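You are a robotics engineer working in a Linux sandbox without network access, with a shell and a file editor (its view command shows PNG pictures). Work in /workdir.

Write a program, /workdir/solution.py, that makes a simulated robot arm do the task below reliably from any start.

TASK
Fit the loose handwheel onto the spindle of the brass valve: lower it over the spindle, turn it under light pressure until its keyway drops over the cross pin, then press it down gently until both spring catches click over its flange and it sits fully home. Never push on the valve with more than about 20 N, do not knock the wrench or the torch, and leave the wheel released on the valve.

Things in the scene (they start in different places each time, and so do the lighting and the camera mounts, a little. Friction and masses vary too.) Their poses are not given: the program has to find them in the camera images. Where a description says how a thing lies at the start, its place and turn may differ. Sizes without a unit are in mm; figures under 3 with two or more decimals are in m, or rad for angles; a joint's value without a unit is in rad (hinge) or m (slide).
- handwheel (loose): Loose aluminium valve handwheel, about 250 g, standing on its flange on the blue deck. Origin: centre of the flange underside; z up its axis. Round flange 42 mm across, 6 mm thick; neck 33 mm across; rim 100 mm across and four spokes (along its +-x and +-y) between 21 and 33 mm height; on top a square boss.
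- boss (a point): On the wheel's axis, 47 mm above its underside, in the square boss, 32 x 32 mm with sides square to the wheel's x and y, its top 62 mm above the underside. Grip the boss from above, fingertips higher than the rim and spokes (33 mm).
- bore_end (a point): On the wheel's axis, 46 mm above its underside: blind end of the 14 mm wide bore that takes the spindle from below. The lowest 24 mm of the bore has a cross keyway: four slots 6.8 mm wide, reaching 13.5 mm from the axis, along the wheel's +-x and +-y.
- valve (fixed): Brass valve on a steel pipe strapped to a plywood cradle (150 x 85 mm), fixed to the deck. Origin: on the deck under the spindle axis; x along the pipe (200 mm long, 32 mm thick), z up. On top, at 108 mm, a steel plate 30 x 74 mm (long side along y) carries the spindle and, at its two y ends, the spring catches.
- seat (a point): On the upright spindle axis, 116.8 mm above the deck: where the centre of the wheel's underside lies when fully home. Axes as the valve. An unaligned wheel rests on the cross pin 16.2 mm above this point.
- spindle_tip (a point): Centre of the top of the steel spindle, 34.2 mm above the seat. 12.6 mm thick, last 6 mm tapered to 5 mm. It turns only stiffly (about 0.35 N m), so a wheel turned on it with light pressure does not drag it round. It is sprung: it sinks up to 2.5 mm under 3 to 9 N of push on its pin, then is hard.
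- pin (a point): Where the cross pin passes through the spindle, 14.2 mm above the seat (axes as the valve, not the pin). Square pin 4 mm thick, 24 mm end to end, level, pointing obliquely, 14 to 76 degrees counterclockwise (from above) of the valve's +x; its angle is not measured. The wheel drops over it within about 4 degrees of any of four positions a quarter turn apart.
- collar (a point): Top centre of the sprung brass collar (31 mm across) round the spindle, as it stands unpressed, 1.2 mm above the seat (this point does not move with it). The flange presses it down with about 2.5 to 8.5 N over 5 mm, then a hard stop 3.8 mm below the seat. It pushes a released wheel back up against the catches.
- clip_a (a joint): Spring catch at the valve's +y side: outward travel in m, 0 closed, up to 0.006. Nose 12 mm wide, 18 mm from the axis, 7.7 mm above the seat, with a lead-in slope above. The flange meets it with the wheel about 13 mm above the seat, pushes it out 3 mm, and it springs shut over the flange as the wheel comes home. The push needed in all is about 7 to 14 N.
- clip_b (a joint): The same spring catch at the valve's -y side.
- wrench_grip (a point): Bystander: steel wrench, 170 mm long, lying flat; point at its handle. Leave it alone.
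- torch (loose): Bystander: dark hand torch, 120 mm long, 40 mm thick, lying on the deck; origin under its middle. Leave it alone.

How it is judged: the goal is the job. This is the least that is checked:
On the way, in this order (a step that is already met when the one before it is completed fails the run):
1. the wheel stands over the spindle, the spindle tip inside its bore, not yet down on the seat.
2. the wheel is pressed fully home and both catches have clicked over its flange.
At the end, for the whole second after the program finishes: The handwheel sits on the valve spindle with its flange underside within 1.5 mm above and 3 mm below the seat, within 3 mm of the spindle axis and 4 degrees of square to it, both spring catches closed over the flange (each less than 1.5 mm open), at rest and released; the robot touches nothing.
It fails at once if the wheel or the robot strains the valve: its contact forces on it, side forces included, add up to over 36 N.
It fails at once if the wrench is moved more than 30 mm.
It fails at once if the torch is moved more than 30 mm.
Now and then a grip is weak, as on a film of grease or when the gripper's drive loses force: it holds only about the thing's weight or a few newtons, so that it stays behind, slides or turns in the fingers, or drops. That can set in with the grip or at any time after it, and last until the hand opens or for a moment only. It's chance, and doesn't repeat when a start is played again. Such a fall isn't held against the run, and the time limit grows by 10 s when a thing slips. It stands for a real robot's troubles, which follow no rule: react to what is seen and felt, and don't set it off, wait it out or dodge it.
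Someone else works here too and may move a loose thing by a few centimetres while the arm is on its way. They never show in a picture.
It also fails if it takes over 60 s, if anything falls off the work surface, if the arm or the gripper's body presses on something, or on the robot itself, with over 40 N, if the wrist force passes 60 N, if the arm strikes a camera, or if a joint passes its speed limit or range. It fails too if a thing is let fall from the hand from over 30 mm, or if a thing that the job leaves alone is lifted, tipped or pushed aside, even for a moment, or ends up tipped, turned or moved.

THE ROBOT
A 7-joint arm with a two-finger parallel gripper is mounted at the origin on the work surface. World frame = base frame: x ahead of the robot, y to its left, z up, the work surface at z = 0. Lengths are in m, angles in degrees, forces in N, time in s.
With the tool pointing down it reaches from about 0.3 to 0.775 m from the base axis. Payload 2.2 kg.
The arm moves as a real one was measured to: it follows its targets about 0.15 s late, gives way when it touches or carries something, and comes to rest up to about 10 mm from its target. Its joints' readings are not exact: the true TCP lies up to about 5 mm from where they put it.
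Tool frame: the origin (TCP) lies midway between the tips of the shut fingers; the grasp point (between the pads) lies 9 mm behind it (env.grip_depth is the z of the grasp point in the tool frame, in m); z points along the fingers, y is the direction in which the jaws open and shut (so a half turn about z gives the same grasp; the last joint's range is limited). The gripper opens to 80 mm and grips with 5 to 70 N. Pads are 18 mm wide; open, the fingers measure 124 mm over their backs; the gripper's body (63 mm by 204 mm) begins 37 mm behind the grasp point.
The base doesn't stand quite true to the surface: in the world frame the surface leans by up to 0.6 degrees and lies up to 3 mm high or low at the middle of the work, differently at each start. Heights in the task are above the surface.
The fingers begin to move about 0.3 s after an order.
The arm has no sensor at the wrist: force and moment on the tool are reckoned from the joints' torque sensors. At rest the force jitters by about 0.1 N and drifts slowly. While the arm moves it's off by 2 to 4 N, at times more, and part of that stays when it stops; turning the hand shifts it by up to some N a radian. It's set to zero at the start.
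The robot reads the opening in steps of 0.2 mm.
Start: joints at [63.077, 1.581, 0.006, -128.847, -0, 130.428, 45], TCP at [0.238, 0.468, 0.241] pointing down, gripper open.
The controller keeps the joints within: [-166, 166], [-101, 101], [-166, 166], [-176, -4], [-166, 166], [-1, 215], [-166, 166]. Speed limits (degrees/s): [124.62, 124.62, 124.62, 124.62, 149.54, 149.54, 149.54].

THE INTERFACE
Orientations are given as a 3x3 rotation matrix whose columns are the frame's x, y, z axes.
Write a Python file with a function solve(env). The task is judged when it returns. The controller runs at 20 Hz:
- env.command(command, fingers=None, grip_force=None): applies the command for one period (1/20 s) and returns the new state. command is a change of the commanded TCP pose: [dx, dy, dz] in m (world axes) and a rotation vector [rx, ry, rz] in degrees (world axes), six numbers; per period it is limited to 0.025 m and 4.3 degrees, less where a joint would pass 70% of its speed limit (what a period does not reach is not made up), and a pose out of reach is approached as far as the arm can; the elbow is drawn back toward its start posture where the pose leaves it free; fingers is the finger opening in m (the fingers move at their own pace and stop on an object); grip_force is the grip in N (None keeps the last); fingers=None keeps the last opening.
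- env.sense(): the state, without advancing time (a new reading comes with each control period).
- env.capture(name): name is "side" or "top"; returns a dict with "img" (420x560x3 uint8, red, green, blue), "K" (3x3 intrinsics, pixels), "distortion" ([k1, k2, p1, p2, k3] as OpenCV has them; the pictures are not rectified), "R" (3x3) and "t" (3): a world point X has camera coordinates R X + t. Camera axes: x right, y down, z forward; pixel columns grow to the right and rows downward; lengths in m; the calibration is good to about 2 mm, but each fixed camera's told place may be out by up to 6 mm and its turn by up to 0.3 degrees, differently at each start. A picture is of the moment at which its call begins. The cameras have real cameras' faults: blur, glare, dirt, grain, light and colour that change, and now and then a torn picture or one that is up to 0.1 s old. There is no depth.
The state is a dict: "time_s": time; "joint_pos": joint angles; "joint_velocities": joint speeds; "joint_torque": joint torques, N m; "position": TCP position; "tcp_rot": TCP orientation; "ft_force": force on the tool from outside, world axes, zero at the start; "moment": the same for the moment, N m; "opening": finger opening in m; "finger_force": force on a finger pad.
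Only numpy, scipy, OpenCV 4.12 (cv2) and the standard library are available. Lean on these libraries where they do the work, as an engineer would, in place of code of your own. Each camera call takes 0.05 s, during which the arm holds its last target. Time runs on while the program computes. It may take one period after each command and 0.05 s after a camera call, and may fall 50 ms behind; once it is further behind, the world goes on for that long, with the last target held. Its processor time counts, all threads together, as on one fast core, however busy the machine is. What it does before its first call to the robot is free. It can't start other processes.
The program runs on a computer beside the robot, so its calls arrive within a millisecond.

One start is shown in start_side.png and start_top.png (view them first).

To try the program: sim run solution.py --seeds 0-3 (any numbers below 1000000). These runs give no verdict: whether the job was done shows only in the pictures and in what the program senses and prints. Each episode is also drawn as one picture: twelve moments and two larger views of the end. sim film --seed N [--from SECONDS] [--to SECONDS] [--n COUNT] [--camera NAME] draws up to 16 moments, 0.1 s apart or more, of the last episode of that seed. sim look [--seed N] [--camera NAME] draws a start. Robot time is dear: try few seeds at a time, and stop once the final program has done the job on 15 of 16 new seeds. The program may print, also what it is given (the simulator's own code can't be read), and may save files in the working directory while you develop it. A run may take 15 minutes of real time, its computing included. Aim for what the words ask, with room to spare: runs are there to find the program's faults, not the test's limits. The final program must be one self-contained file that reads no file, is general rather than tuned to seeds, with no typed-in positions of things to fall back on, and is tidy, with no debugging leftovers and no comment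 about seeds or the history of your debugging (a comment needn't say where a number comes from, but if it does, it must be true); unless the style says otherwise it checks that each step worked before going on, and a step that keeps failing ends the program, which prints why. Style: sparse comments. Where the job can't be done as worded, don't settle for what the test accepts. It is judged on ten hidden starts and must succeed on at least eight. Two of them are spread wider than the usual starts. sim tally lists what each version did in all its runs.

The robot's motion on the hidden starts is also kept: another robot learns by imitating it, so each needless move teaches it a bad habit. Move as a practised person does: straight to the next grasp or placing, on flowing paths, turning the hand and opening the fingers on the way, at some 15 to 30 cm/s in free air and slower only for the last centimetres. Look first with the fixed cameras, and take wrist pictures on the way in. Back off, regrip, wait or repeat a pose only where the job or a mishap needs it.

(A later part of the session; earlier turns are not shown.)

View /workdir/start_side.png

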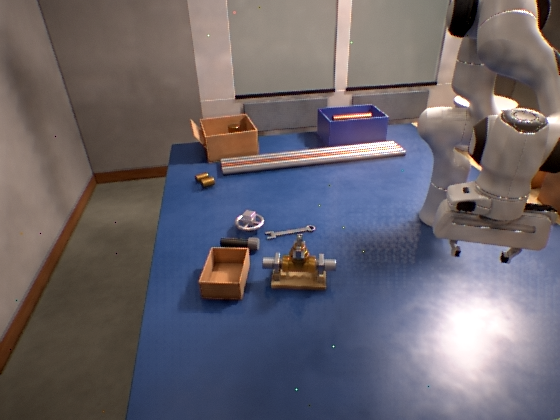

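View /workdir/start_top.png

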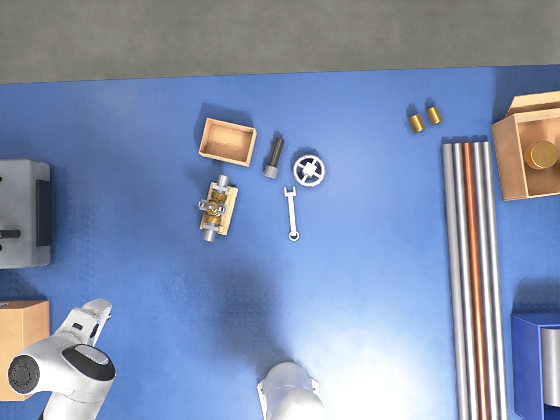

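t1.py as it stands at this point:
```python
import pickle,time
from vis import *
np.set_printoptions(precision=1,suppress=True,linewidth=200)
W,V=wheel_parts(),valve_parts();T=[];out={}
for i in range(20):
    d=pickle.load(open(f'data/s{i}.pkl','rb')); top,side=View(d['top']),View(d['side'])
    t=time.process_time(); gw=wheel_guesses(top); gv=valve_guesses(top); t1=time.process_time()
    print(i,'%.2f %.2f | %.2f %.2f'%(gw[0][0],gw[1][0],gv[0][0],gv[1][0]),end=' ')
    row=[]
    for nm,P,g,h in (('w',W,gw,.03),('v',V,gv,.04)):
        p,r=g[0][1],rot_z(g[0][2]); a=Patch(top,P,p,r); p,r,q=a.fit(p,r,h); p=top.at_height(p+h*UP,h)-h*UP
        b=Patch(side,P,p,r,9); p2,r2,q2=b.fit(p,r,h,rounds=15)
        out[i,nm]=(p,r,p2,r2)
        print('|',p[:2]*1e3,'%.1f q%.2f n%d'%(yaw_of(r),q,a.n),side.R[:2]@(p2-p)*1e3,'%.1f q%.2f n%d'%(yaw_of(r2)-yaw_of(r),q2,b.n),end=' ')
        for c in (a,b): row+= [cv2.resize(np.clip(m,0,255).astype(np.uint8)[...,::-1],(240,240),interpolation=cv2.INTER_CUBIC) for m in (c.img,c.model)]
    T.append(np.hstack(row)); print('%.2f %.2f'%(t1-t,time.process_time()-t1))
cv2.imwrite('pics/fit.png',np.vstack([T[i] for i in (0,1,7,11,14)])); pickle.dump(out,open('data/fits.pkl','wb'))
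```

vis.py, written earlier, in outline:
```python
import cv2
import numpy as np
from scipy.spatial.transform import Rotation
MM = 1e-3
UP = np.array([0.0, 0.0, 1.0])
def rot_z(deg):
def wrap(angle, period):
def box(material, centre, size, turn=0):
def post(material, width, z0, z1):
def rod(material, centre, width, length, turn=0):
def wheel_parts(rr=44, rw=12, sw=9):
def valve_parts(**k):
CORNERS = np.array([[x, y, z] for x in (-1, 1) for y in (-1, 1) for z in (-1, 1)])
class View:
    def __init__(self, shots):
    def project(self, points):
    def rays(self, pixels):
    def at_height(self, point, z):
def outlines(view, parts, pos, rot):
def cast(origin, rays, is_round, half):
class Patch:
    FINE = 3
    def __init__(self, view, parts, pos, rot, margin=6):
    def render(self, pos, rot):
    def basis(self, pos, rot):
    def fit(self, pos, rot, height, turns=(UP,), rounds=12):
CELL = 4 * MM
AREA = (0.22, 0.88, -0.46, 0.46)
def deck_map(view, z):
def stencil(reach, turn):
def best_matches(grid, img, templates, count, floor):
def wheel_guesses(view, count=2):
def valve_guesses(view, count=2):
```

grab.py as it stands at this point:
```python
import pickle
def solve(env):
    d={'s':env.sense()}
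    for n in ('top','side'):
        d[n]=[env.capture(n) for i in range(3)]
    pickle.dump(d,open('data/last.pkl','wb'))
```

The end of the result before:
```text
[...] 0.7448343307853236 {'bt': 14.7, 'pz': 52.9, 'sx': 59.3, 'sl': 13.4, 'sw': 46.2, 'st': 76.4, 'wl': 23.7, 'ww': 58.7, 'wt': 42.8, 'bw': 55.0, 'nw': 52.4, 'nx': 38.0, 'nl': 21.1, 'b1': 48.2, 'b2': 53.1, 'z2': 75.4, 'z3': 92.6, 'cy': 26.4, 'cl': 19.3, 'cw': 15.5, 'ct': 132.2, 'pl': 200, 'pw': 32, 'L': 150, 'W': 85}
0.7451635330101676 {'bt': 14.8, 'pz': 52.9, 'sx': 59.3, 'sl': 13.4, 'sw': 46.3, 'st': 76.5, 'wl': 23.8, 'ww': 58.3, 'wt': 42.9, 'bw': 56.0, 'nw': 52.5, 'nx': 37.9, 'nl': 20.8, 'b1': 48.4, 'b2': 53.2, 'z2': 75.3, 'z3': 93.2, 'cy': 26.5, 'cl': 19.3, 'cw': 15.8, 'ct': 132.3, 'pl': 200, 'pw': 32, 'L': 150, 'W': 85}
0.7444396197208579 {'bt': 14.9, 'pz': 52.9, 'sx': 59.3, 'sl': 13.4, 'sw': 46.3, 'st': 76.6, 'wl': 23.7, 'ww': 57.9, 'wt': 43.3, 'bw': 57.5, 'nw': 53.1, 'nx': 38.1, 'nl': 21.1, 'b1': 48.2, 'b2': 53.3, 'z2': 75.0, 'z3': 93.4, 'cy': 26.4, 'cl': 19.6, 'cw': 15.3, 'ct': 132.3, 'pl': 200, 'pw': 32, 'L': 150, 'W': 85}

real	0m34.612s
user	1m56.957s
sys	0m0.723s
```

```bash
cd /workdir; sed -i 's/^VP=.*/VP=dict(bt=14,pz=52.5,sx=59.3,sl=13.5,sw=46,st=75.5,wl=23,ww=57,wt=42,bw=49,nw=51,nx=38,nl=20,b1=47,b2=53,z2=75,z3=93,cy=26,cl=19,cw=15,ct=131,pl=200,pw=32,L=150,W=85)/' vis.py; OPENBLAS_NUM_THREADS=1 python3 t1.py
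cat > e1_body.py <<'E'

import pickle
def solve(env):
    L=[];C={}
    def cap(k): C[k]=dict(s=env.sense(),**{n:[env.capture(n) for i in range(3)] for n in('top','side')})
    cap('start'); top=View(C['start']['top']); res=[]
    for P,g,h in ((wheel_parts(),wheel_guesses(top),.03),(valve_parts(),valve_guesses(top),.04)):
        p,r=g[0][1],rot_z(g[0][2]); p,r,q=Patch(top,P,p,r).fit(p,r,h); res.append((top.at_height(p+h*UP,h)-h*UP,yaw_of(r)))
    (w,wy),(v,vy)=res; print(res)
    s=env.sense(); cmd=np.r_[s['position'],yaw_of(s['tcp_rot'])]
    def step(t,**k):
        d=t-cmd; s=env.command([*d[:3],0,0,d[3]],**k); cmd[:]=t; L.append((t.copy(),s)); return s
    def go(p,y,T,hold=0,**k):
        a=cmd.copy(); b=np.r_[p,y]; n=int(T*20)
        for i in range(1,n+1+hold):
            u=min(i/n,1); s=step(a+(b-a)*(u**3*(10-15*u+6*u*u)),**k)
        return s
    y=wrap(wy-45,90)+45
    s=go(w+.1*UP,y,2.5,15); off=(cmd[:3]-s['position'])
    cap('above')
    go(w+.04*UP+off,y,1,10); cap('around'); go(cmd[:3],y,1.2,fingers=0.0,grip_force=50); cap('grip')
    go(w+.21*UP,y,1.3,10); cap('lift')
    go(v+.21*UP,y,2,15); cap('over')
    for yy in (0,45,90):
        go(v+.21*UP,yy,1.2,10); cap('y%d'%yy)
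    for d in ((.006,0,0),(-.006,0,0),(0,0,0),(0,.006,0),(0,-.006,0),(0,0,0),(0,0,.01),(0,0,0)):
        go(v+.21*UP+d,90,.8,6)
    pickle.dump((L,C),open('data/last.pkl','wb'))
E
cat vis.py e1_body.py > e1.py; for s in 0 7; do sim run e1.py --seeds $s; mv data/last.pkl data/e1_$s.pkl; done
cat > show1.py <<'E'
import pickle,sys
from vis import *
np.set_printoptions(precision=1,suppress=True,linewidth=200,floatmode='fixed',sign=' ')
L,C=pickle.load(open(sys.argv[1],'rb'))
for c,s in L[::3]:
    print('%.2f'%s['time_s'],c*[1e3,1e3,1e3,1],'e',np.r_[(s['position']-c[:3])*1e3,yaw_of(s['tcp_rot'])-c[3]],'tilt',np.degrees(s['tcp_rot'][:2,2]),'F',s['ft_force'],'M',s['moment']*10,'%.1f %.1f'%(s['opening']*1e3,s['finger_force']))
E
python3 show1.py data/e1_0.pkl
```

```text
0 0.90 0.45 | 0.96 0.79 | [592.1 268.3] 44.1 q0.90 n11 [ 7.6 -2.5] 0.9 q0.92 n14 | [ 453.4 -140.9] -19.7 q0.73 n7 [4.2 2.5] -0.2 q0.79 n6 0.06 0.22
1 0.82 0.49 | 0.93 0.75 | [ 530.2 -179.9] 21.0 q0.90 n11 [-7.1 -4.8] 5.4 q0.81 n14 | [601.5 176.6] 17.9 q0.79 n11 [-7.8 -4.8] 0.6 q0.81 n11 0.06 0.29
2 0.89 0.46 | 0.92 0.75 | [524.3 247.5] 64.1 q0.91 n11 [0.3 3.3] 1.4 q0.92 n14 | [ 411.9 -263.9] -16.7 q0.82 n9 [ 1.2 -3.2] -0.8 q0.63 n14 0.06 0.26
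3 0.88 0.44 | 0.89 0.71 | [ 480.9 -136.3] 75.8 q0.91 n11 [2.4 0.5] 4.3 q0.80 n14 | [519.3 132.6] 3.1 q0.79 n11 [0.9 4.9] -2.5 q0.70 n5 0.06 0.21
4 0.83 0.46 | 0.94 0.76 | [526.1 274.4] 20.6 q0.89 n11 [-0.6 -3.3] 1.9 q0.87 n14 | [ 495.6 -163.6] -17.2 q0.73 n5 [-3.9 -1.5] 1.1 q0.78 n6 0.06 0.19
5 0.84 0.51 | 0.88 0.71 | [645.8 -58.3] 34.8 q0.90 n11 [-2.2  2.9] 1.3 q0.77 n14 | [515.2  42.5] -9.1 q0.73 n6 [-1.4  3.4] -0.5 q0.78 n7 0.06 0.20
6 0.88 0.50 | 0.92 0.74 | [553.1 209.9] 57.0 q0.91 n11 [1.8 1.4] 0.3 q0.92 n14 | [507.3 -98.4] -4.9 q0.66 n5 [1.2 1.8] -1.8 q0.77 n8 0.05 0.21
7 0.88 0.48 | 0.94 0.77 | [528.9 -40.5] 80.7 q0.90 n11 [0.1 0.9] -2.7 q0.92 n5 | [496.8 213.5] -10.8 q0.79 n4 [0.9 2.7] -1.4 q0.72 n6 0.06 0.18
8 0.91 0.44 | 0.94 0.79 | [529.3 187. ] 30.7 q0.93 n11 [ 2.6 -2.9] 0.7 q0.93 n14 | [ 533.2 -202.5] 11.2 q0.79 n5 [ 2.5 -1.3] -1.5 q0.75 n6 0.06 0.21
9 0.85 0.46 | 0.94 0.77 | [ 615.3 -178.4] 33.1 q0.91 n11 [1.7 7.1] 11.8 q0.69 n14 | [448.2 190.4] 10.5 q0.74 n3 [4.6 9.6] 0.9 q0.69 n14 0.06 0.26
10 0.87 0.48 | 0.92 0.76 | [464.8 162.9] 65.5 q0.91 n11 [4.  2.3] 3.0 q0.83 n14 | [ 607.9 -279.8] -14.1 q0.72 n11 [-0.7 -3.9] -0.6 q0.62 n9 0.06 0.26
11 0.86 0.49 | 0.93 0.75 | [405.2 293.1] 12.0 q0.86 n11 [-12.1   3.2] -1.1 q0.91 n14 | [ 396.4 -183.1] -18.8 q0.78 n8 [-11.3  -6.6] -2.1 q0.68 n8 0.06 0.24
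12 0.91 0.49 | 0.94 0.76 | [ 590.7 -152.1] 32.1 q0.93 n11 [-4.8 -6.6] 8.6 q0.89 n11 | [567.6 189.2] -12.9 q0.81 n11 [-2.6 -6.6] -0.7 q0.69 n14 0.06 0.29
13 0.84 0.41 | 0.90 0.72 | [590.7 -26.2] 56.9 q0.90 n9 [ 9.4 -7.2] 4.3 q0.85 n14 | [411.  240.8] -9.8 q0.68 n11 [ 6.6 -6.3] -0.8 q0.68 n12 0.06 0.29
14 0.80 0.51 | 0.89 0.73 | [ 642.6 -264.7] -6.1 q0.90 n11 [-6.7 -4.5] -2.7 q0.86 n14 | [627.6 246.6] 14.9 q0.77 n10 [-7.7  0.5] -2.0 q0.82 n8 0.06 0.25
15 0.87 0.52 | 0.92 0.77 | [488.7 159.4] 38.0 q0.91 n11 [2.9 2.4] -0.1 q0.92 n12 | [ 612.3 -201.7] -18.2 q0.78 n11 [ 4.4 -2.3] -0.9 q0.68 n12 0.06 0.26
16 0.84 0.48 | 0.94 0.72 | [ 590.5 -206.5] 10.6 q0.90 n11 [-9.5 -2.3] -2.0 q0.82 n14 | [542.6  17.1] -6.4 q0.70 n11 [-8.5  0.2] -0.1 q0.80 n5 0.06 0.21
17 0.88 0.50 | 0.91 0.75 | [453.6  96.1] 70.7 q0.92 n11 [-7.3 -7.7] 0.8 q0.90 n14 | [ 634.7 -234.4] -5.3 q0.65 n11 [-8.4 -4.3] -2.2 q0.65 n7 0.06 0.24
18 0.81 0.48 | 0.94 0.76 | [ 486.6 -138.8] 66.7 q0.88 n11 [0.8 1.6] -2.4 q0.85 n10 | [578.4 158.1] -16.8 q0.82 n11 [0.8 3.9] -1.7 q0.76 n5 0.06 0.21
19 0.87 0.47 | 0.93 0.64 | [514.6 -23.9] 67.8 q0.91 n11 [-1.3  0.2] -0.7 q0.91 n14 | [534.3 213.4] -17.5 q0.79 n11 [-1.3  1.3] -0.9 q0.69 n3 0.06 0.23
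seed 0: ran (28.56 s, 0.16 s of it while the program computed)
  peaks (forces smoothed over 0.04 s; joint_speed as a share of its limit): {'wrist_N': 4.31, 'joint_speed': 0.44}
  printed:
    [(array([5.92066967e-01, 2.68346343e-01, 2.77555756e-17]), np.float64(44.13618545996366)), (array([ 4.53405003e-01, -1.40907750e-01,  3.46944695e-17]), np.float64(-19.66268481522018))]
seed 0 drawn, picture: /workdir/pics/film_23_0.png
1 run
seed 7: ran (28.49 s, 0.09 s of it while the program computed)
  peaks (forces smoothed over 0.04 s; joint_speed as a share of its limit): {'wrist_N': 4.17, 'joint_speed': 0.57}
  printed:
    [(array([ 5.28861167e-01, -4.05222488e-02,  2.77555756e-17]), np.float64(80.69412753090435)), (array([4.96796491e-01, 2.13466216e-01, 3.46944695e-17]), np.float64(-10.776574124853648))]
seed 7 drawn, picture: /workdir/pics/film_24_7.png
1 run
0.46 [ 237.5  467.7  240.6   63.1] e [-0.0  0.0  0.0  0.0] tilt [-0.0 -0.1] F [-0.0 -0.1  0.0] M [-0.1  0.1 -0.0] 80.6 0.0
0.61 [ 239.0  466.8  240.0   63.0] e [-1.6  0.9  0.6  0.1] tilt [-0.0 -0.1] F [ 0.0 -0.1  0.1] M [-0.2  0.1  0.1] 80.6 0.0
0.76 [ 245.2  463.3  237.5   62.7] e [-7.2  3.9  3.0  0.3] tilt [-0.0 -0.1] F [-0.3  0.3 -0.3] M [ 0.1  0.1 -0.0] 80.6 0.0
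0.91 [ 258.0  456.1  232.5   62.0] e [-14.6   6.8   6.3   0.3] tilt [-0.1 -0.3] F [-0.4  0.5  0.2] M [ 0.7  0.4 -0.1] 80.6 0.0
1.06 [ 278.0  444.9  224.6   60.9] e [-21.7   8.7   9.6   0.3] tilt [-0.4 -0.8] F [ 0.1  0.9 -0.1] M [ 1.3 -0.8 -0.4] 80.6 0.0
1.21 [ 305.0  429.7  213.8   59.5] e [-27.9  10.9  12.7   0.5] tilt [-0.6 -1.1] F [ 0.4  0.9 -0.6] M [ 1.4 -1.4 -0.5] 80.6 0.0
1.36 [ 338.0  411.2  200.8   57.7] e [-33.0  13.0  14.9   0.9] tilt [-0.5 -1.2] F [-0.9  0.4  0.3] M [ 0.7  1.4  0.3] 80.6 0.0
1.51 [ 375.2  390.2  186.0   55.7] e [-37.4  13.0  15.9   1.2] tilt [-0.3 -1.3] F [ 0.5  1.0 -1.0] M [ 1.7 -1.1 -0.5] 80.6 0.0
1.66 [ 414.8  368.0  170.3   53.6] e [-40.7  11.4  17.1   1.5] tilt [ 0.1 -1.4] F [ 1.5  1.6 -2.3] M [ 2.4 -3.3 -1.1] 80.6 0.0
1.81 [ 454.3  345.8  154.6   51.5] e [-42.0  10.6  18.5   1.6] tilt [ 0.1 -1.3] F [ 1.4 -0.3 -1.3] M [-0.7 -2.6 -0.4] 80.6 0.0
1.96 [ 491.5  324.9  139.9   49.5] e [-41.0   9.3  18.2   1.5] tilt [ 0.1 -1.3] F [ 1.7  1.2 -1.5] M [ 2.0 -3.1 -1.0] 80.6 0.0
2.11 [ 524.5  306.3  126.8   47.7] e [-37.9   7.3  16.4   1.3] tilt [ 0.1 -1.3] F [ 0.8  0.5 -2.9] M [ 0.4 -2.0 -0.5] 80.6 0.0
2.26 [ 551.5  291.1  116.1   46.3] e [-32.5   4.8  13.9   1.0] tilt [ 0.1 -1.3] F [-0.2  0.2 -1.3] M [ 0.4  0.5  0.1] 80.6 0.0
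2.41 [ 571.5  279.9  108.1   45.2] e [-24.9   1.6  10.6   0.6] tilt [ 0.3 -1.3] F [ 0.7 -0.3 -2.6] M [-0.9 -1.2 -0.1] 80.6 0.0
2.56 [ 584.3  272.7  103.1   44.6] e [-16.5  -1.6   7.0   0.2] tilt [ 0.6 -1.3] F [ 2.4 -0.9 -1.4] M [-1.5 -3.8 -0.6] 80.6 0.0
2.71 [ 590.5  269.2  100.6   44.2] e [-9.1 -3.2  3.5 -0.1] tilt [ 0.9 -1.3] F [ 2.4 -0.9 -1.9] M [-1.8 -4.0 -0.7] 80.6 0.0
2.86 [ 592.0  268.4  100.0   44.1] e [-3.6 -3.6  1.1 -0.4] tilt [ 1.0 -1.0] F [ 1.6 -1.0 -1.3] M [-2.0 -2.5 -0.3] 80.6 0.0
3.01 [ 592.1  268.3  100.0   44.1] e [-1.5 -2.8  0.5 -0.5] tilt [ 1.0 -0.8] F [ 2.2 -0.6 -1.2] M [-1.3 -3.6 -0.6] 80.6 0.0
3.16 [ 592.1  268.3  100.0   44.1] e [-1.5 -1.6  0.6 -0.5] tilt [ 0.9 -0.5] F [ 2.8 -0.8 -1.6] M [-1.9 -4.9 -1.1] 80.6 0.0
3.31 [ 592.1  268.3  100.0   44.1] e [-1.7 -1.1  0.4 -0.5] tilt [ 0.8 -0.3] F [ 2.8 -0.9 -1.3] M [-2.1 -4.6 -0.9] 80.6 0.0
3.46 [ 592.1  268.3  100.0   44.1] e [-1.8 -0.7  0.2 -0.6] tilt [ 0.7 -0.1] F [ 2.3 -0.8 -0.9] M [-1.7 -3.9 -0.9] 80.6 0.0
3.61 [ 592.1  268.3  100.0   44.1] e [-1.8 -0.3  0.1 -0.6] tilt [ 0.7  0.1] F [ 2.1 -0.6 -1.3] M [-1.8 -3.6 -0.8] 80.6 0.0
4.06 [ 592.1  268.3   99.5   44.1] e [-1.9  0.2  0.5 -0.6] tilt [ 0.5  0.3] F [ 2.0 -0.6 -1.2] M [-1.5 -3.5 -0.7] 80.6 0.0
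4.21 [ 592.3  268.4   93.8   44.1] e [-2.2  0.3  6.0 -0.5] tilt [ 0.5  0.3] F [ 2.2 -0.4 -1.0] M [-1.3 -3.8 -0.9] 80.6 0.0
4.36 [ 592.7  268.4   80.9   44.1] e [-3.9 -0.4 14.9 -0.4] tilt [ 0.2  0.2] F [ 1.8 -0.7 -1.8] M [-2.3 -3.6 -0.5] 80.6 0.0
4.51 [ 593.2  268.4   64.4   44.1] e [-7.9 -2.4 19.1 -0.4] tilt [-0.8 -0.2] F [ 1.6 -1.2 -0.4] M [-2.3 -3.1 -0.5] 80.6 0.0
4.66 [ 593.6  268.5   49.7   44.1] e [-9.2 -3.2 16.7 -0.4] tilt [-1.2 -0.4] F [ 0.4 -0.8 -0.9] M [-1.7 -1.2 -0.0] 80.6 0.0
4.81 [ 593.9  268.5   41.5   44.1] e [-8.6 -3.1  8.8 -0.3] tilt [-1.2 -0.5] F [ 0.6 -0.5 -1.4] M [-1.0 -1.6 -0.2] 80.6 0.0
4.96 [ 593.9  268.5   39.9   44.1] e [-7.2 -2.6  1.5 -0.2] tilt [-1.1 -0.5] F [ 0.6 -0.2 -2.4] M [-0.9 -1.8 -0.1] 80.6 0.0
5.11 [ 593.9  268.5   39.9   44.1] e [-5.8 -2.0  0.8 -0.1] tilt [-1.0 -0.4] F [ 0.3 -0.6 -1.4] M [-1.4 -1.3 -0.1] 80.6 0.0
5.26 [ 593.9  268.5   39.9   44.1] e [-4.9 -1.6  1.5  0.0] tilt [-1.0 -0.3] F [ 0.2 -1.0 -1.0] M [-2.0 -0.8  0.2] 80.6 0.0
5.41 [ 593.9  268.5   39.9   44.1] e [-4.9 -1.7  1.4  0.1] tilt [-1.0 -0.3] F [ 0.2 -0.8 -1.2] M [-1.8 -0.9  0.2] 80.6 0.0
5.86 [ 593.9  268.5   39.9   44.1] e [-5.0 -1.7  1.3  0.2] tilt [-1.0 -0.3] F [ 0.3 -0.9 -1.3] M [-2.0 -1.1  0.1] 80.6 0.0
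6.01 [ 593.9  268.5   39.9   44.1] e [-5.0 -1.7  1.2  0.3] tilt [-1.0 -0.3] F [ 0.3 -0.9 -1.3] M [-2.0 -1.1  0.1] 80.6 0.0
6.16 [ 593.9  268.5   39.9   44.1] e [-5.0 -1.7  1.2  0.4] tilt [-1.0 -0.3] F [ 0.3 -0.8 -1.4] M [-2.0 -1.2  0.1] 74.3 0.0
6.31 [ 593.9  268.5   39.9   44.1] e [-5.0 -1.8  1.2  0.4] tilt [-1.0 -0.3] F [ 0.4 -0.8 -1.5] M [-2.0 -1.4  0.1] 59.8 0.0
6.46 [ 593.9  268.5   39.9   44.1] e [-4.9 -1.7  1.2  0.4] tilt [-1.0 -0.3] F [ 0.4 -0.8 -1.4] M [-2.0 -1.4  0.1] 44.8 0.0
6.61 [ 593.9  268.5   39.9   44.1] e [-4.8 -1.9  1.2  0.4] tilt [-1.0 -0.3] F [ 0.5 -0.8 -2.3] M [-1.8 -1.2 -0.1] 32.1 50.0
6.76 [ 593.9  268.5   39.9   44.1] e [-4.8 -1.9  1.1  0.4] tilt [-1.0 -0.3] F [-0.1 -1.0 -0.6] M [-2.1 -0.4  0.0] 32.1 50.0
6.91 [ 593.9  268.5   39.9   44.1] e [-4.8 -1.9  1.1  0.4] tilt [-1.0 -0.3] F [-0.5 -1.1 -0.2] M [-2.5  0.5  0.1] 32.1 50.0
7.36 [ 593.9  268.5   40.6   44.1] e [-4.8 -1.9  0.4  0.4] tilt [-1.0 -0.3] F [-0.5 -1.2 -0.2] M [-2.6  0.6  0.1] 32.1 50.0
7.51 [ 593.9  268.5   48.8   44.1] e [-4.6 -1.8 -7.6  0.4] tilt [-1.0 -0.3] F [ 0.3 -0.7 -3.3] M [-1.5 -1.3 -0.1] 32.1 50.0
7.66 [ 593.6  268.5   69.4   44.1] e [ -2.3  -0.6 -26.2   0.4] tilt [-0.7 -0.2] F [ 1.1 -0.3 -5.4] M [-1.3 -2.4 -0.5] 32.1 50.0
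7.81 [ 593.3  268.4  100.8   44.1] e [  4.7   2.6 -42.7   0.4] tilt [ 0.4  0.3] F [ 2.4  0.4 -5.9] M [-0.1 -4.4 -1.1] 32.1 50.0
7.96 [ 592.9  268.4  137.2   44.1] e [  9.0   4.9 -46.0   0.4] tilt [ 0.9  0.6] F [ 1.0 -0.7 -4.5] M [-1.8 -1.7 -0.2] 32.1 50.0
8.11 [ 592.5  268.4  171.0   44.1] e [  9.6   5.5 -38.2   0.4] tilt [ 0.9  0.8] F [ 2.7  0.8 -3.0] M [ 0.9 -4.3 -1.3] 32.1 50.0
8.26 [ 592.2  268.4  195.7   44.1] e [  7.3   4.6 -26.5   0.4] tilt [ 0.7  0.8] F [ 0.9 -0.7 -1.9] M [-1.6 -1.1 -0.2] 32.1 50.0
8.41 [ 592.1  268.3  207.8   44.1] e [  4.3   3.5 -14.7   0.4] tilt [ 0.6  0.8] F [ 0.1 -0.5 -1.5] M [-1.0 -0.1  0.0] 32.1 50.0
8.56 [ 592.1  268.3  210.0   44.1] e [ 2.3  2.7 -6.6  0.4] tilt [ 0.4  0.8] F [ 1.2  0.1 -1.9] M [-0.2 -1.9 -0.6] 32.1 50.0
8.71 [ 592.1  268.3  210.0   44.1] e [ 1.7  2.3 -6.0  0.4] tilt [ 0.3  0.7] F [ 1.2 -0.4 -2.8] M [-1.0 -2.1 -0.5] 32.1 50.0
8.86 [ 592.1  268.3  210.0   44.1] e [ 1.5  2.2 -6.1  0.4] tilt [ 0.3  0.7] F [ 1.4 -0.3 -3.1] M [-0.9 -2.3 -0.6] 32.1 50.0
9.01 [ 592.1  268.3  210.0   44.1] e [ 1.5  2.2 -6.1  0.4] tilt [ 0.2  0.7] F [ 1.3 -0.3 -3.2] M [-1.0 -2.1 -0.5] 32.1 50.0
9.46 [ 591.9  267.9  210.0   44.1] e [ 1.7  2.6 -6.1  0.4] tilt [ 0.2  0.7] F [ 1.3 -0.4 -3.0] M [-1.1 -2.2 -0.5] 32.1 50.0
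9.61 [ 589.8  261.8  210.0   44.1] e [ 3.9  8.3 -6.1  0.4] tilt [ 0.2  0.6] F [ 1.0 -0.3 -2.9] M [-1.0 -1.8 -0.2] 32.1 50.0
9.76 [ 584.0  244.6  210.0   44.1] e [10.4 20.7 -7.3  0.1] tilt [ 0.1  0.5] F [ 1.6 -0.4 -2.8] M [-1.3 -2.8 -0.1] 32.1 50.0
9.91 [ 573.8  214.5  210.0   44.1] e [ 17.9  34.5 -10.2  -0.8] tilt [-0.6  0.1] F [ 1.9  0.1 -1.6] M [ 0.3 -3.0 -0.4] 32.1 50.0
10.06 [ 559.5  172.1  210.0   44.1] e [ 23.7  45.0 -10.4  -1.2] tilt [-1.6 -0.4] F [ 1.8  1.7 -3.2] M [ 2.1 -3.6 -0.7] 32.1 50.0
10.21 [ 541.9  120.4  210.0   44.1] e [28.0 50.6 -8.7 -1.5] tilt [-2.4 -0.7] F [ 1.6 -0.1 -4.2] M [-1.0 -4.0 -0.4] 32.1 50.0
10.36 [ 522.7   63.7  210.0   44.1] e [29.7 52.4 -8.3 -1.7] tilt [-2.7 -0.7] F [ 1.6 -1.0 -2.2] M [-1.2 -3.3 -0.2] 32.1 50.0
10.51 [ 503.5    7.0  210.0   44.1] e [27.9 50.0 -8.3 -1.9] tilt [-2.9 -0.4] F [ 1.1  0.8 -3.6] M [ 1.4 -3.1 -0.7] 32.1 50.0
10.66 [486.0 -44.7 210.0  44.1] e [23.5 43.7 -7.8 -2.0] tilt [-2.8 -0.1] F [ 2.9 -2.1 -3.3] M [-3.4 -6.1 -0.8] 32.1 50.0
10.81 [471.7 -87.0 210.0  44.1] e [17.5 34.9 -7.1 -2.0] tilt [-2.5  0.3] F [ 1.0 -1.0 -2.5] M [-1.2 -2.8 -0.5] 32.1 50.0
10.96 [ 461.4 -117.2  210.0   44.1] e [11.4 24.6 -6.5 -1.9] tilt [-2.2  0.5] F [ 1.7 -0.6 -4.8] M [-1.6 -4.3 -1.1] 32.1 50.0
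11.11 [ 455.6 -134.3  210.0   44.1] e [ 6.3 14.2 -6.3 -1.7] tilt [-2.0  0.6] F [ 0.3 -2.2 -4.9] M [-4.4 -2.1 -0.0] 32.1 50.0
11.26 [ 453.6 -140.4  210.0   44.1] e [ 2.9  5.6 -6.4 -1.5] tilt [-1.8  0.7] F [-0.4 -1.8 -4.7] M [-3.8 -0.7  0.4] 32.1 50.0
11.41 [ 453.4 -140.9  210.0   44.1] e [ 1.4  1.1 -6.7 -1.3] tilt [-1.8  0.7] F [-0.4 -1.0 -5.0] M [-2.6 -0.5  0.3] 32.1 50.0
11.56 [ 453.4 -140.9  210.0   44.1] e [ 1.5  1.5 -6.7 -1.2] tilt [-1.8  0.7] F [-0.1 -0.3 -4.9] M [-1.8 -1.0  0.1] 32.1 50.0
11.71 [ 453.4 -140.9  210.0   44.1] e [ 1.8  2.4 -6.6 -1.0] tilt [-1.8  0.7] F [ 0.0 -0.3 -4.7] M [-1.7 -1.2  0.1] 32.1 50.0
11.86 [ 453.4 -140.9  210.0   44.1] e [ 1.7  2.1 -6.6 -1.1] tilt [-1.8  0.7] F [ 0.2 -0.3 -4.8] M [-1.9 -1.4  0.0] 32.1 50.0
12.01 [ 453.4 -140.9  210.0   44.1] e [ 1.6  1.9 -6.6 -1.1] tilt [-1.8  0.7] F [ 0.5 -0.4 -5.1] M [-1.9 -2.0 -0.2] 32.1 50.0
12.46 [ 453.4 -140.9  210.0   44.1] e [ 1.6  1.8 -6.6 -1.0] tilt [-1.8  0.6] F [ 0.3 -0.2 -4.9] M [-1.6 -1.8 -0.1] 32.1 50.0
12.61 [ 453.4 -140.9  210.0   42.6] e [ 1.6  1.8 -6.6  0.5] tilt [-1.8  0.6] F [ 0.4 -0.1 -4.9] M [-1.4 -1.9 -0.1] 32.1 50.0
12.76 [ 453.4 -140.9  210.0   37.4] e [ 1.3  1.1 -6.6  5.2] tilt [-1.8  0.6] F [ 0.7  0.3 -4.5] M [-0.5 -2.3 -0.2] 32.1 50.0
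12.91 [ 453.4 -140.9  210.0   28.8] e [ 1.1  0.4 -6.6  9.9] tilt [-1.8  0.6] F [ 1.7 -0.8 -4.0] M [-2.1 -3.7 -0.5] 32.1 50.0
13.06 [ 453.4 -140.9  210.0   18.6] e [ 1.2  0.8 -6.5 12.8] tilt [-1.8  0.6] F [ 3.9 -1.6 -3.4] M [-3.2 -7.2 -1.5] 32.1 50.0
13.21 [ 453.4 -140.9  210.0    9.3] e [ 1.2  1.0 -6.6 12.8] tilt [-1.8  0.6] F [ 3.7 -2.6 -3.5] M [-5.0 -7.1 -1.7] 32.1 50.0
13.36 [ 453.4 -140.9  210.0    2.8] e [ 1.2  0.9 -6.6 10.0] tilt [-1.8  0.5] F [ 2.6 -4.1 -3.2] M [-7.3 -5.0 -1.2] 32.1 50.0
13.51 [ 453.4 -140.9  210.0    0.2] e [ 1.1  0.9 -6.6  5.7] tilt [-1.8  0.5] F [ 2.2 -3.1 -3.2] M [-5.6 -4.4 -1.5] 32.1 50.0
13.66 [ 453.4 -140.9  210.0    0.0] e [ 1.1  0.8 -6.6  2.3] tilt [-1.9  0.5] F [ 3.2 -4.7 -3.9] M [-8.7 -6.0 -1.9] 32.1 50.0
13.81 [ 453.4 -140.9  210.0    0.0] e [ 1.0  0.6 -6.6  1.1] tilt [-1.9  0.5] F [ 3.9 -4.6 -3.8] M [-8.5 -7.4 -2.3] 32.1 50.0
13.96 [ 453.4 -140.9  210.0    0.0] e [ 1.0  0.5 -6.6  0.9] tilt [-1.9  0.5] F [ 3.5 -4.3 -3.5] M [-7.9 -6.8 -2.0] 32.1 50.0
14.11 [ 453.4 -140.9  210.0    0.0] e [ 1.0  0.5 -6.6  0.8] tilt [-1.9  0.5] F [ 3.6 -4.2 -3.6] M [-7.7 -6.9 -2.0] 32.1 50.0
14.56 [ 453.4 -140.9  210.0    0.7] e [ 1.0  0.5 -6.6  0.0] tilt [-1.9  0.5] F [ 3.5 -4.4 -3.5] M [-7.9 -6.8 -2.0] 32.1 50.0
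14.71 [ 453.4 -140.9  210.0    4.7] e [ 1.1  0.9 -6.6 -3.8] tilt [-1.9  0.5] F [ 3.4 -4.4 -3.8] M [-8.0 -6.5 -2.1] 32.1 50.0
14.86 [ 453.4 -140.9  210.0   12.4] e [ 1.4  1.8 -6.6 -8.9] tilt [-1.9  0.5] F [ 3.9 -4.3 -3.6] M [-7.7 -7.2 -2.3] 32.1 50.0
15.01 [ 453.4 -140.9  210.0   22.5] e [  1.3   1.6  -6.6 -12.5] tilt [-1.9  0.5] F [ 3.7 -3.1 -3.7] M [-5.7 -7.1 -2.0] 32.1 50.0
15.16 [ 453.4 -140.9  210.0   32.6] e [  1.2   1.4  -6.6 -13.5] tilt [-1.9  0.5] F [ 1.9 -3.4 -3.4] M [-6.4 -4.1 -0.7] 32.1 50.0
15.31 [ 453.4 -140.9  210.0   40.3] e [  1.2   1.4  -6.6 -11.5] tilt [-1.9  0.5] F [ 3.0 -2.9 -3.2] M [-5.3 -5.9 -0.9] 32.1 50.0
15.46 [ 453.4 -140.9  210.0   44.3] e [ 1.3  1.3 -6.6 -7.4] tilt [-1.9  0.5] F [ 1.3 -1.4 -4.0] M [-3.3 -3.0  0.0] 32.1 50.0
15.61 [ 453.4 -140.9  210.0   45.0] e [ 1.3  1.2 -6.5 -3.3] tilt [-1.8  0.5] F [ 1.6 -1.5 -3.8] M [-3.2 -3.7 -0.3] 32.1 50.0
15.76 [ 453.4 -140.9  210.0   45.0] e [ 1.3  1.3 -6.5 -1.5] tilt [-1.8  0.5] F [ 2.7 -0.6 -4.1] M [-1.9 -5.5 -1.0] 32.1 50.0
15.91 [ 453.4 -140.9  210.0   45.0] e [ 1.4  1.4 -6.5 -1.0] tilt [-1.8  0.5] F [ 1.8 -0.3 -4.3] M [-1.5 -4.2 -0.7] 32.1 50.0
16.06 [ 453.4 -140.9  210.0   45.0] e [ 1.4  1.4 -6.5 -0.9] tilt [-1.8  0.4] F [ 2.0 -0.2 -4.3] M [-1.3 -4.2 -0.8] 32.1 50.0
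16.51 [ 453.4 -140.9  210.0   45.2] e [ 1.3  1.4 -6.5 -1.1] tilt [-1.9  0.4] F [ 1.8 -0.2 -4.2] M [-1.1 -4.2 -0.8] 32.1 50.0
16.66 [ 453.4 -140.9  210.0   47.9] e [ 1.3  1.4 -6.5 -3.4] tilt [-1.9  0.4] F [ 1.6  0.0 -4.3] M [-0.8 -3.7 -0.8] 32.1 50.0
16.81 [ 453.4 -140.9  210.0   54.4] e [ 1.4  1.4 -6.5 -7.7] tilt [-1.9  0.4] F [ 1.4  0.1 -5.0] M [-1.1 -3.7 -0.8] 32.1 50.0
16.96 [ 453.4 -140.9  210.0   64.0] e [  1.4   1.4  -6.5 -11.7] tilt [-1.9  0.4] F [ 0.8 -1.3 -4.6] M [-3.4 -2.5 -0.0] 32.1 50.0
17.11 [ 453.4 -140.9  210.0   74.4] e [  1.4   1.4  -6.5 -13.5] tilt [-1.8  0.4] F [ 0.0  0.4 -2.3] M [ 0.4 -0.3 -0.1] 32.1 50.0
17.26 [ 453.4 -140.9  210.0   83.1] e [  1.4   1.4  -6.5 -12.5] tilt [-1.8  0.4] F [-1.8 -0.2 -4.0] M [-0.9  2.1  0.7] 32.1 50.0
17.41 [ 453.4 -140.9  210.0   88.4] e [ 1.4  1.4 -6.5 -8.9] tilt [-1.8  0.4] F [-2.4 -1.5 -3.9] M [-3.2  3.1  1.4] 32.1 50.0
17.56 [ 453.4 -140.9  210.0   90.0] e [ 1.4  1.4 -6.5 -4.5] tilt [-1.8  0.4] F [-4.6 -2.3 -5.5] M [-4.8  5.8  2.1] 32.1 50.0
17.71 [ 453.4 -140.9  210.0   90.0] e [ 1.4  1.4 -6.5 -1.9] tilt [-1.8  0.4] F [-5.4 -1.5 -5.7] M [-3.2  7.0  1.7] 32.1 50.0
17.86 [ 453.4 -140.9  210.0   90.0] e [ 1.4  1.3 -6.5 -1.1] tilt [-1.8  0.4] F [-5.6 -0.8 -5.7] M [-2.3  7.6  1.3] 32.1 50.0
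18.01 [ 453.4 -140.9  210.0   90.0] e [ 1.4  1.3 -6.5 -0.9] tilt [-1.8  0.4] F [-5.4 -0.9 -5.4] M [-2.3  7.2  1.3] 32.1 50.0
18.46 [ 453.4 -140.9  210.0   90.0] e [ 1.3  1.3 -6.5 -0.8] tilt [-1.8  0.4] F [-5.3 -1.0 -5.3] M [-2.5  7.1  1.3] 32.1 50.0
18.61 [ 454.0 -140.9  210.0   90.0] e [ 0.7  1.3 -6.5 -0.8] tilt [-1.8  0.4] F [-5.3 -1.1 -5.3] M [-2.5  7.0  1.4] 32.1 50.0
18.76 [ 455.7 -140.9  210.0   90.0] e [-0.8  1.4 -6.4 -0.8] tilt [-1.8  0.4] F [-5.5 -0.9 -5.4] M [-2.4  7.3  1.3] 32.1 50.0
18.91 [ 457.8 -140.9  210.0   90.0] e [-2.3  1.8 -6.3 -0.8] tilt [-1.7  0.4] F [-4.9 -1.3 -5.4] M [-3.1  6.4  1.5] 32.1 50.0
19.06 [ 459.1 -140.9  210.0   90.0] e [-3.0  2.2 -6.1 -0.7] tilt [-1.6  0.3] F [-4.6 -1.6 -5.4] M [-3.5  5.8  1.6] 32.1 50.0
19.21 [ 459.4 -140.9  210.0   90.0] e [-2.8  2.4 -6.0 -0.6] tilt [-1.5  0.3] F [-4.6 -1.1 -5.4] M [-2.5  6.1  1.2] 32.1 50.0
19.36 [ 459.4 -140.9  210.0   90.0] e [-2.7  2.4 -5.8 -0.6] tilt [-1.5  0.3] F [-4.8 -1.2 -5.6] M [-2.8  6.4  1.3] 32.1 50.0
19.51 [ 459.4 -140.9  210.0   90.0] e [-2.7  2.4 -5.8 -0.6] tilt [-1.5  0.3] F [-4.7 -1.1 -5.5] M [-2.6  6.0  1.2] 32.1 50.0
19.66 [ 458.8 -140.9  210.0   90.0] e [-2.1  2.4 -5.8 -0.6] tilt [-1.5  0.3] F [-4.7 -0.9 -5.4] M [-2.4  6.1  1.3] 32.1 50.0
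19.81 [ 456.1 -140.9  210.0   90.0] e [ 0.6  2.2 -5.8 -0.7] tilt [-1.5  0.3] F [-4.5 -1.0 -5.4] M [-2.5  6.1  1.3] 32.1 50.0
19.96 [ 452.0 -140.9  210.0   90.0] e [ 4.4  1.5 -5.9 -0.7] tilt [-1.5  0.3] F [-4.5 -0.7 -5.0] M [-2.0  6.0  1.1] 32.1 50.0
20.11 [ 448.6 -140.9  210.0   90.0] e [ 5.9  0.7 -7.0 -0.8] tilt [-1.7  0.3] F [-4.1 -0.1 -4.7] M [-0.8  5.7  0.7] 32.1 50.0
20.26 [ 447.4 -140.9  210.0   90.0] e [ 3.9  0.6 -7.8 -0.8] tilt [-1.8  0.4] F [-4.1 -0.1 -5.0] M [-1.0  5.4  0.7] 32.1 50.0
20.41 [ 447.4 -140.9  210.0   90.0] e [ 2.2  0.9 -7.0 -0.8] tilt [-1.8  0.4] F [-4.2 -0.6 -4.6] M [-1.9  5.4  0.9] 32.1 50.0
20.56 [ 447.4 -140.9  210.0   90.0] e [ 1.8  1.2 -6.5 -0.8] tilt [-1.7  0.4] F [-3.4 -0.7 -4.7] M [-1.9  4.1  1.0] 32.1 50.0
20.71 [ 447.5 -140.9  210.0   90.0] e [ 1.6  1.2 -6.6 -0.8] tilt [-1.7  0.4] F [-3.2 -0.5 -5.0] M [-1.7  3.9  0.8] 32.1 50.0
20.86 [ 448.5 -140.9  210.0   90.0] e [ 0.7  1.2 -6.6 -0.8] tilt [-1.7  0.4] F [-3.2 -0.7 -4.7] M [-1.9  4.1  0.9] 32.1 50.0
21.01 [ 450.4 -140.9  210.0   90.0] e [-1.2  1.5 -6.6 -0.8] tilt [-1.7  0.4] F [-3.4 -0.5 -4.8] M [-1.5  4.0  0.7] 32.1 50.0
21.16 [ 452.3 -140.9  210.0   90.0] e [-2.7  1.9 -6.5 -0.7] tilt [-1.7  0.4] F [-3.5 -0.6 -4.6] M [-1.5  4.5  0.7] 32.1 50.0
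21.31 [ 453.3 -140.9  210.0   90.0] e [-3.1  2.3 -6.3 -0.6] tilt [-1.6  0.3] F [-3.9 -0.1 -4.4] M [-0.8  5.3  0.6] 32.1 50.0
21.46 [ 453.4 -140.9  210.0   90.0] e [-2.7  2.4 -6.0 -0.6] tilt [-1.5  0.3] F [-3.7  0.3 -4.3] M [-0.2  5.3  0.5] 32.1 50.0
21.61 [ 453.4 -140.9  210.0   90.0] e [-2.6  2.4 -5.9 -0.6] tilt [-1.5  0.3] F [-3.7  0.2 -4.4] M [-0.3  4.9  0.5] 32.1 50.0
21.76 [ 453.4 -140.9  210.0   90.0] e [-2.6  2.3 -5.9 -0.6] tilt [-1.5  0.3] F [-3.7  0.3 -4.4] M [-0.2  5.0  0.3] 32.1 50.0
21.91 [ 453.4 -140.3  210.0   90.0] e [-2.6  1.7 -5.9 -0.6] tilt [-1.5  0.3] F [-3.6  0.2 -4.4] M [-0.3  5.0  0.4] 32.1 50.0
22.06 [ 453.4 -138.6  210.0   90.0] e [-2.4  0.5 -5.9 -0.5] tilt [-1.5  0.3] F [-3.8  0.3 -4.2] M [-0.1  5.4  0.4] 32.1 50.0
22.21 [ 453.4 -136.6  210.0   90.0] e [-2.0 -0.1 -5.9 -0.4] tilt [-1.5  0.3] F [-3.7  0.4 -4.6] M [ 0.1  5.2  0.4] 32.1 50.0
22.36 [ 453.4 -135.2  210.0   90.0] e [-1.5  0.2 -5.9 -0.1] tilt [-1.5  0.2] F [-3.9  0.8 -4.1] M [ 0.7  5.4  0.2] 32.1 50.0
22.51 [ 453.4 -134.9  210.0   90.0] e [-1.2  1.0 -5.8 -0.0] tilt [-1.5  0.2] F [-3.7  1.0 -4.1] M [ 1.0  5.2  0.0] 32.1 50.0
22.66 [ 453.4 -134.9  210.0   90.0] e [-1.1  1.2 -5.8  0.0] tilt [-1.5  0.2] F [-3.7  0.6 -4.2] M [ 0.5  5.2  0.1] 32.1 50.0
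22.81 [ 453.4 -134.9  210.0   90.0] e [-1.1  1.2 -5.8  0.0] tilt [-1.5  0.2] F [-3.7  0.7 -4.2] M [ 0.6  5.0  0.2] 32.1 50.0
22.96 [ 453.4 -135.5  210.0   90.0] e [-1.1  1.8 -5.8  0.0] tilt [-1.5  0.2] F [-3.8  0.8 -4.2] M [ 0.5  5.1  0.2] 32.1 50.0
23.11 [ 453.4 -138.2  210.0   90.0] e [-1.2  4.3 -5.8 -0.0] tilt [-1.5  0.2] F [-3.6  0.7 -4.1] M [ 0.4  5.1  0.3] 32.1 50.0
23.26 [ 453.4 -142.3  210.0   90.0] e [-1.8  6.4 -5.8 -0.3] tilt [-1.5  0.2] F [-4.2  1.5 -4.0] M [ 2.0  6.0 -0.1] 32.1 50.0
23.41 [ 453.4 -145.7  210.0   90.0] e [-2.6  6.3 -5.7 -0.6] tilt [-1.5  0.2] F [-4.0  1.3 -4.3] M [ 1.6  5.5 -0.1] 32.1 50.0
23.56 [ 453.4 -146.9  210.0   90.0] e [-3.0  4.3 -5.1 -0.8] tilt [-1.4  0.2] F [-3.6  1.1 -3.7] M [ 1.5  5.2 -0.1] 32.1 50.0
23.71 [ 453.4 -146.9  210.0   90.0] e [-3.0  3.2 -4.9 -0.8] tilt [-1.4  0.2] F [-4.1  0.4 -3.9] M [ 0.1  6.0  0.4] 32.1 50.0
23.86 [ 453.4 -146.9  210.0   90.0] e [-3.0  3.2 -4.9 -0.8] tilt [-1.4  0.2] F [-4.0  0.3 -4.0] M [ 0.2  5.8  0.4] 32.1 50.0
24.01 [ 453.4 -146.8  210.0   90.0] e [-3.0  3.1 -4.9 -0.8] tilt [-1.4  0.2] F [-4.1  0.4 -3.9] M [ 0.1  5.7  0.3] 32.1 50.0
24.16 [ 453.4 -145.8  210.0   90.0] e [-3.0  2.1 -4.9 -0.8] tilt [-1.4  0.2] F [-4.0  0.4 -4.0] M [ 0.1  5.6  0.3] 32.1 50.0
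24.31 [ 453.4 -143.9  210.0   90.0] e [-3.0  0.2 -4.9 -0.8] tilt [-1.4  0.2] F [-4.0  0.3 -4.1] M [-0.1  5.6  0.3] 32.1 50.0
24.46 [ 453.4 -142.0  210.0   90.0] e [-2.7 -0.8 -4.9 -0.6] tilt [-1.4  0.2] F [-4.3 -0.1 -3.9] M [-0.6  6.3  0.7] 32.1 50.0
24.61 [ 453.4 -141.0  210.0   90.0] e [-2.2 -0.1 -4.9 -0.4] tilt [-1.4  0.2] F [-4.2  1.1 -3.6] M [ 1.3  6.5  0.2] 32.1 50.0
24.76 [ 453.4 -140.9  210.0   90.0] e [-1.9  0.7 -4.9 -0.3] tilt [-1.4  0.2] F [-5.2  1.2 -3.4] M [ 1.3  8.0  0.2] 32.1 50.0
24.91 [ 453.4 -140.9  210.0   90.0] e [-1.9  0.7 -4.9 -0.3] tilt [-1.4  0.2] F [-5.2  1.1 -3.4] M [ 1.3  8.1  0.3] 32.1 50.0
25.06 [ 453.4 -140.9  210.0   90.0] e [-1.9  0.7 -4.9 -0.3] tilt [-1.4  0.2] F [-5.1  1.0 -3.4] M [ 1.3  8.1  0.3] 32.1 50.0
25.21 [ 453.4 -140.9  211.0   90.0] e [-1.9  0.7 -5.9 -0.3] tilt [-1.4  0.2] F [-5.1  1.1 -3.4] M [ 1.4  7.9  0.2] 32.1 50.0
25.36 [ 453.4 -140.9  213.8   90.0] e [-1.9  0.7 -8.7 -0.3] tilt [-1.4  0.2] F [-5.1  1.1 -3.6] M [ 1.4  8.1  0.2] 32.1 50.0
25.51 [ 453.4 -140.9  217.2   90.0] e [ -1.0   0.4 -11.2  -0.3] tilt [-1.2  0.2] F [-5.3  0.9 -3.1] M [ 1.3  8.6  0.3] 32.1 50.0
25.66 [ 453.4 -140.9  219.5   90.0] e [  0.8  -0.1 -10.7  -0.3] tilt [-0.9  0.1] F [-4.6  0.8 -2.9] M [ 1.0  7.7  0.4] 32.1 50.0
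25.81 [ 453.4 -140.9  220.0   90.0] e [ 1.5 -0.3 -8.7 -0.3] tilt [-0.6 -0.0] F [-5.1  0.7 -1.9] M [ 0.9  8.9  0.4] 32.1 50.0
25.96 [ 453.4 -140.9  220.0   90.0] e [ 1.7 -0.4 -7.8 -0.3] tilt [-0.5 -0.1] F [-4.9  0.6 -2.1] M [ 0.8  8.5  0.4] 32.1 50.0
26.11 [ 453.4 -140.9  220.0   90.0] e [ 1.7 -0.4 -7.8 -0.3] tilt [-0.5 -0.1] F [-4.9  0.7 -1.9] M [ 0.9  8.7  0.4] 32.1 50.0
26.26 [ 453.4 -140.9  219.5   90.0] e [ 1.7 -0.4 -7.3 -0.3] tilt [-0.5 -0.1] F [-4.9  0.6 -2.0] M [ 0.9  8.8  0.5] 32.1 50.0
26.41 [ 453.4 -140.9  217.2   90.0] e [ 1.7 -0.4 -5.1 -0.3] tilt [-0.5 -0.1] F [-5.1  0.6 -2.1] M [ 0.9  9.0  0.4] 32.1 50.0
26.56 [ 453.4 -140.9  213.8   90.0] e [ 1.6 -0.3 -1.8 -0.3] tilt [-0.5 -0.1] F [-4.9  0.6 -2.0] M [ 0.6  8.7  0.5] 32.1 50.0
26.71 [ 453.4 -140.9  211.0   90.0] e [ 0.0  0.2 -0.5 -0.3] tilt [-0.7  0.0] F [-5.1  0.3 -2.5] M [ 0.4  8.8  0.6] 32.1 50.0
26.86 [ 453.4 -140.9  210.0   90.0] e [-1.8  0.8 -1.3 -0.3] tilt [-1.0  0.1] F [-4.9 -0.7 -2.7] M [-1.5  8.2  1.1] 32.1 50.0
27.01 [ 453.4 -140.9  210.0   90.0] e [-2.3  0.9 -1.8 -0.3] tilt [-1.0  0.1] F [-4.8 -0.5 -2.6] M [-1.2  8.1  0.9] 32.1 50.0
27.16 [ 453.4 -140.9  210.0   90.0] e [-2.3  0.9 -1.8 -0.3] tilt [-1.0  0.1] F [-4.8 -0.5 -2.7] M [-1.2  7.8  0.9] 32.1 50.0
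```

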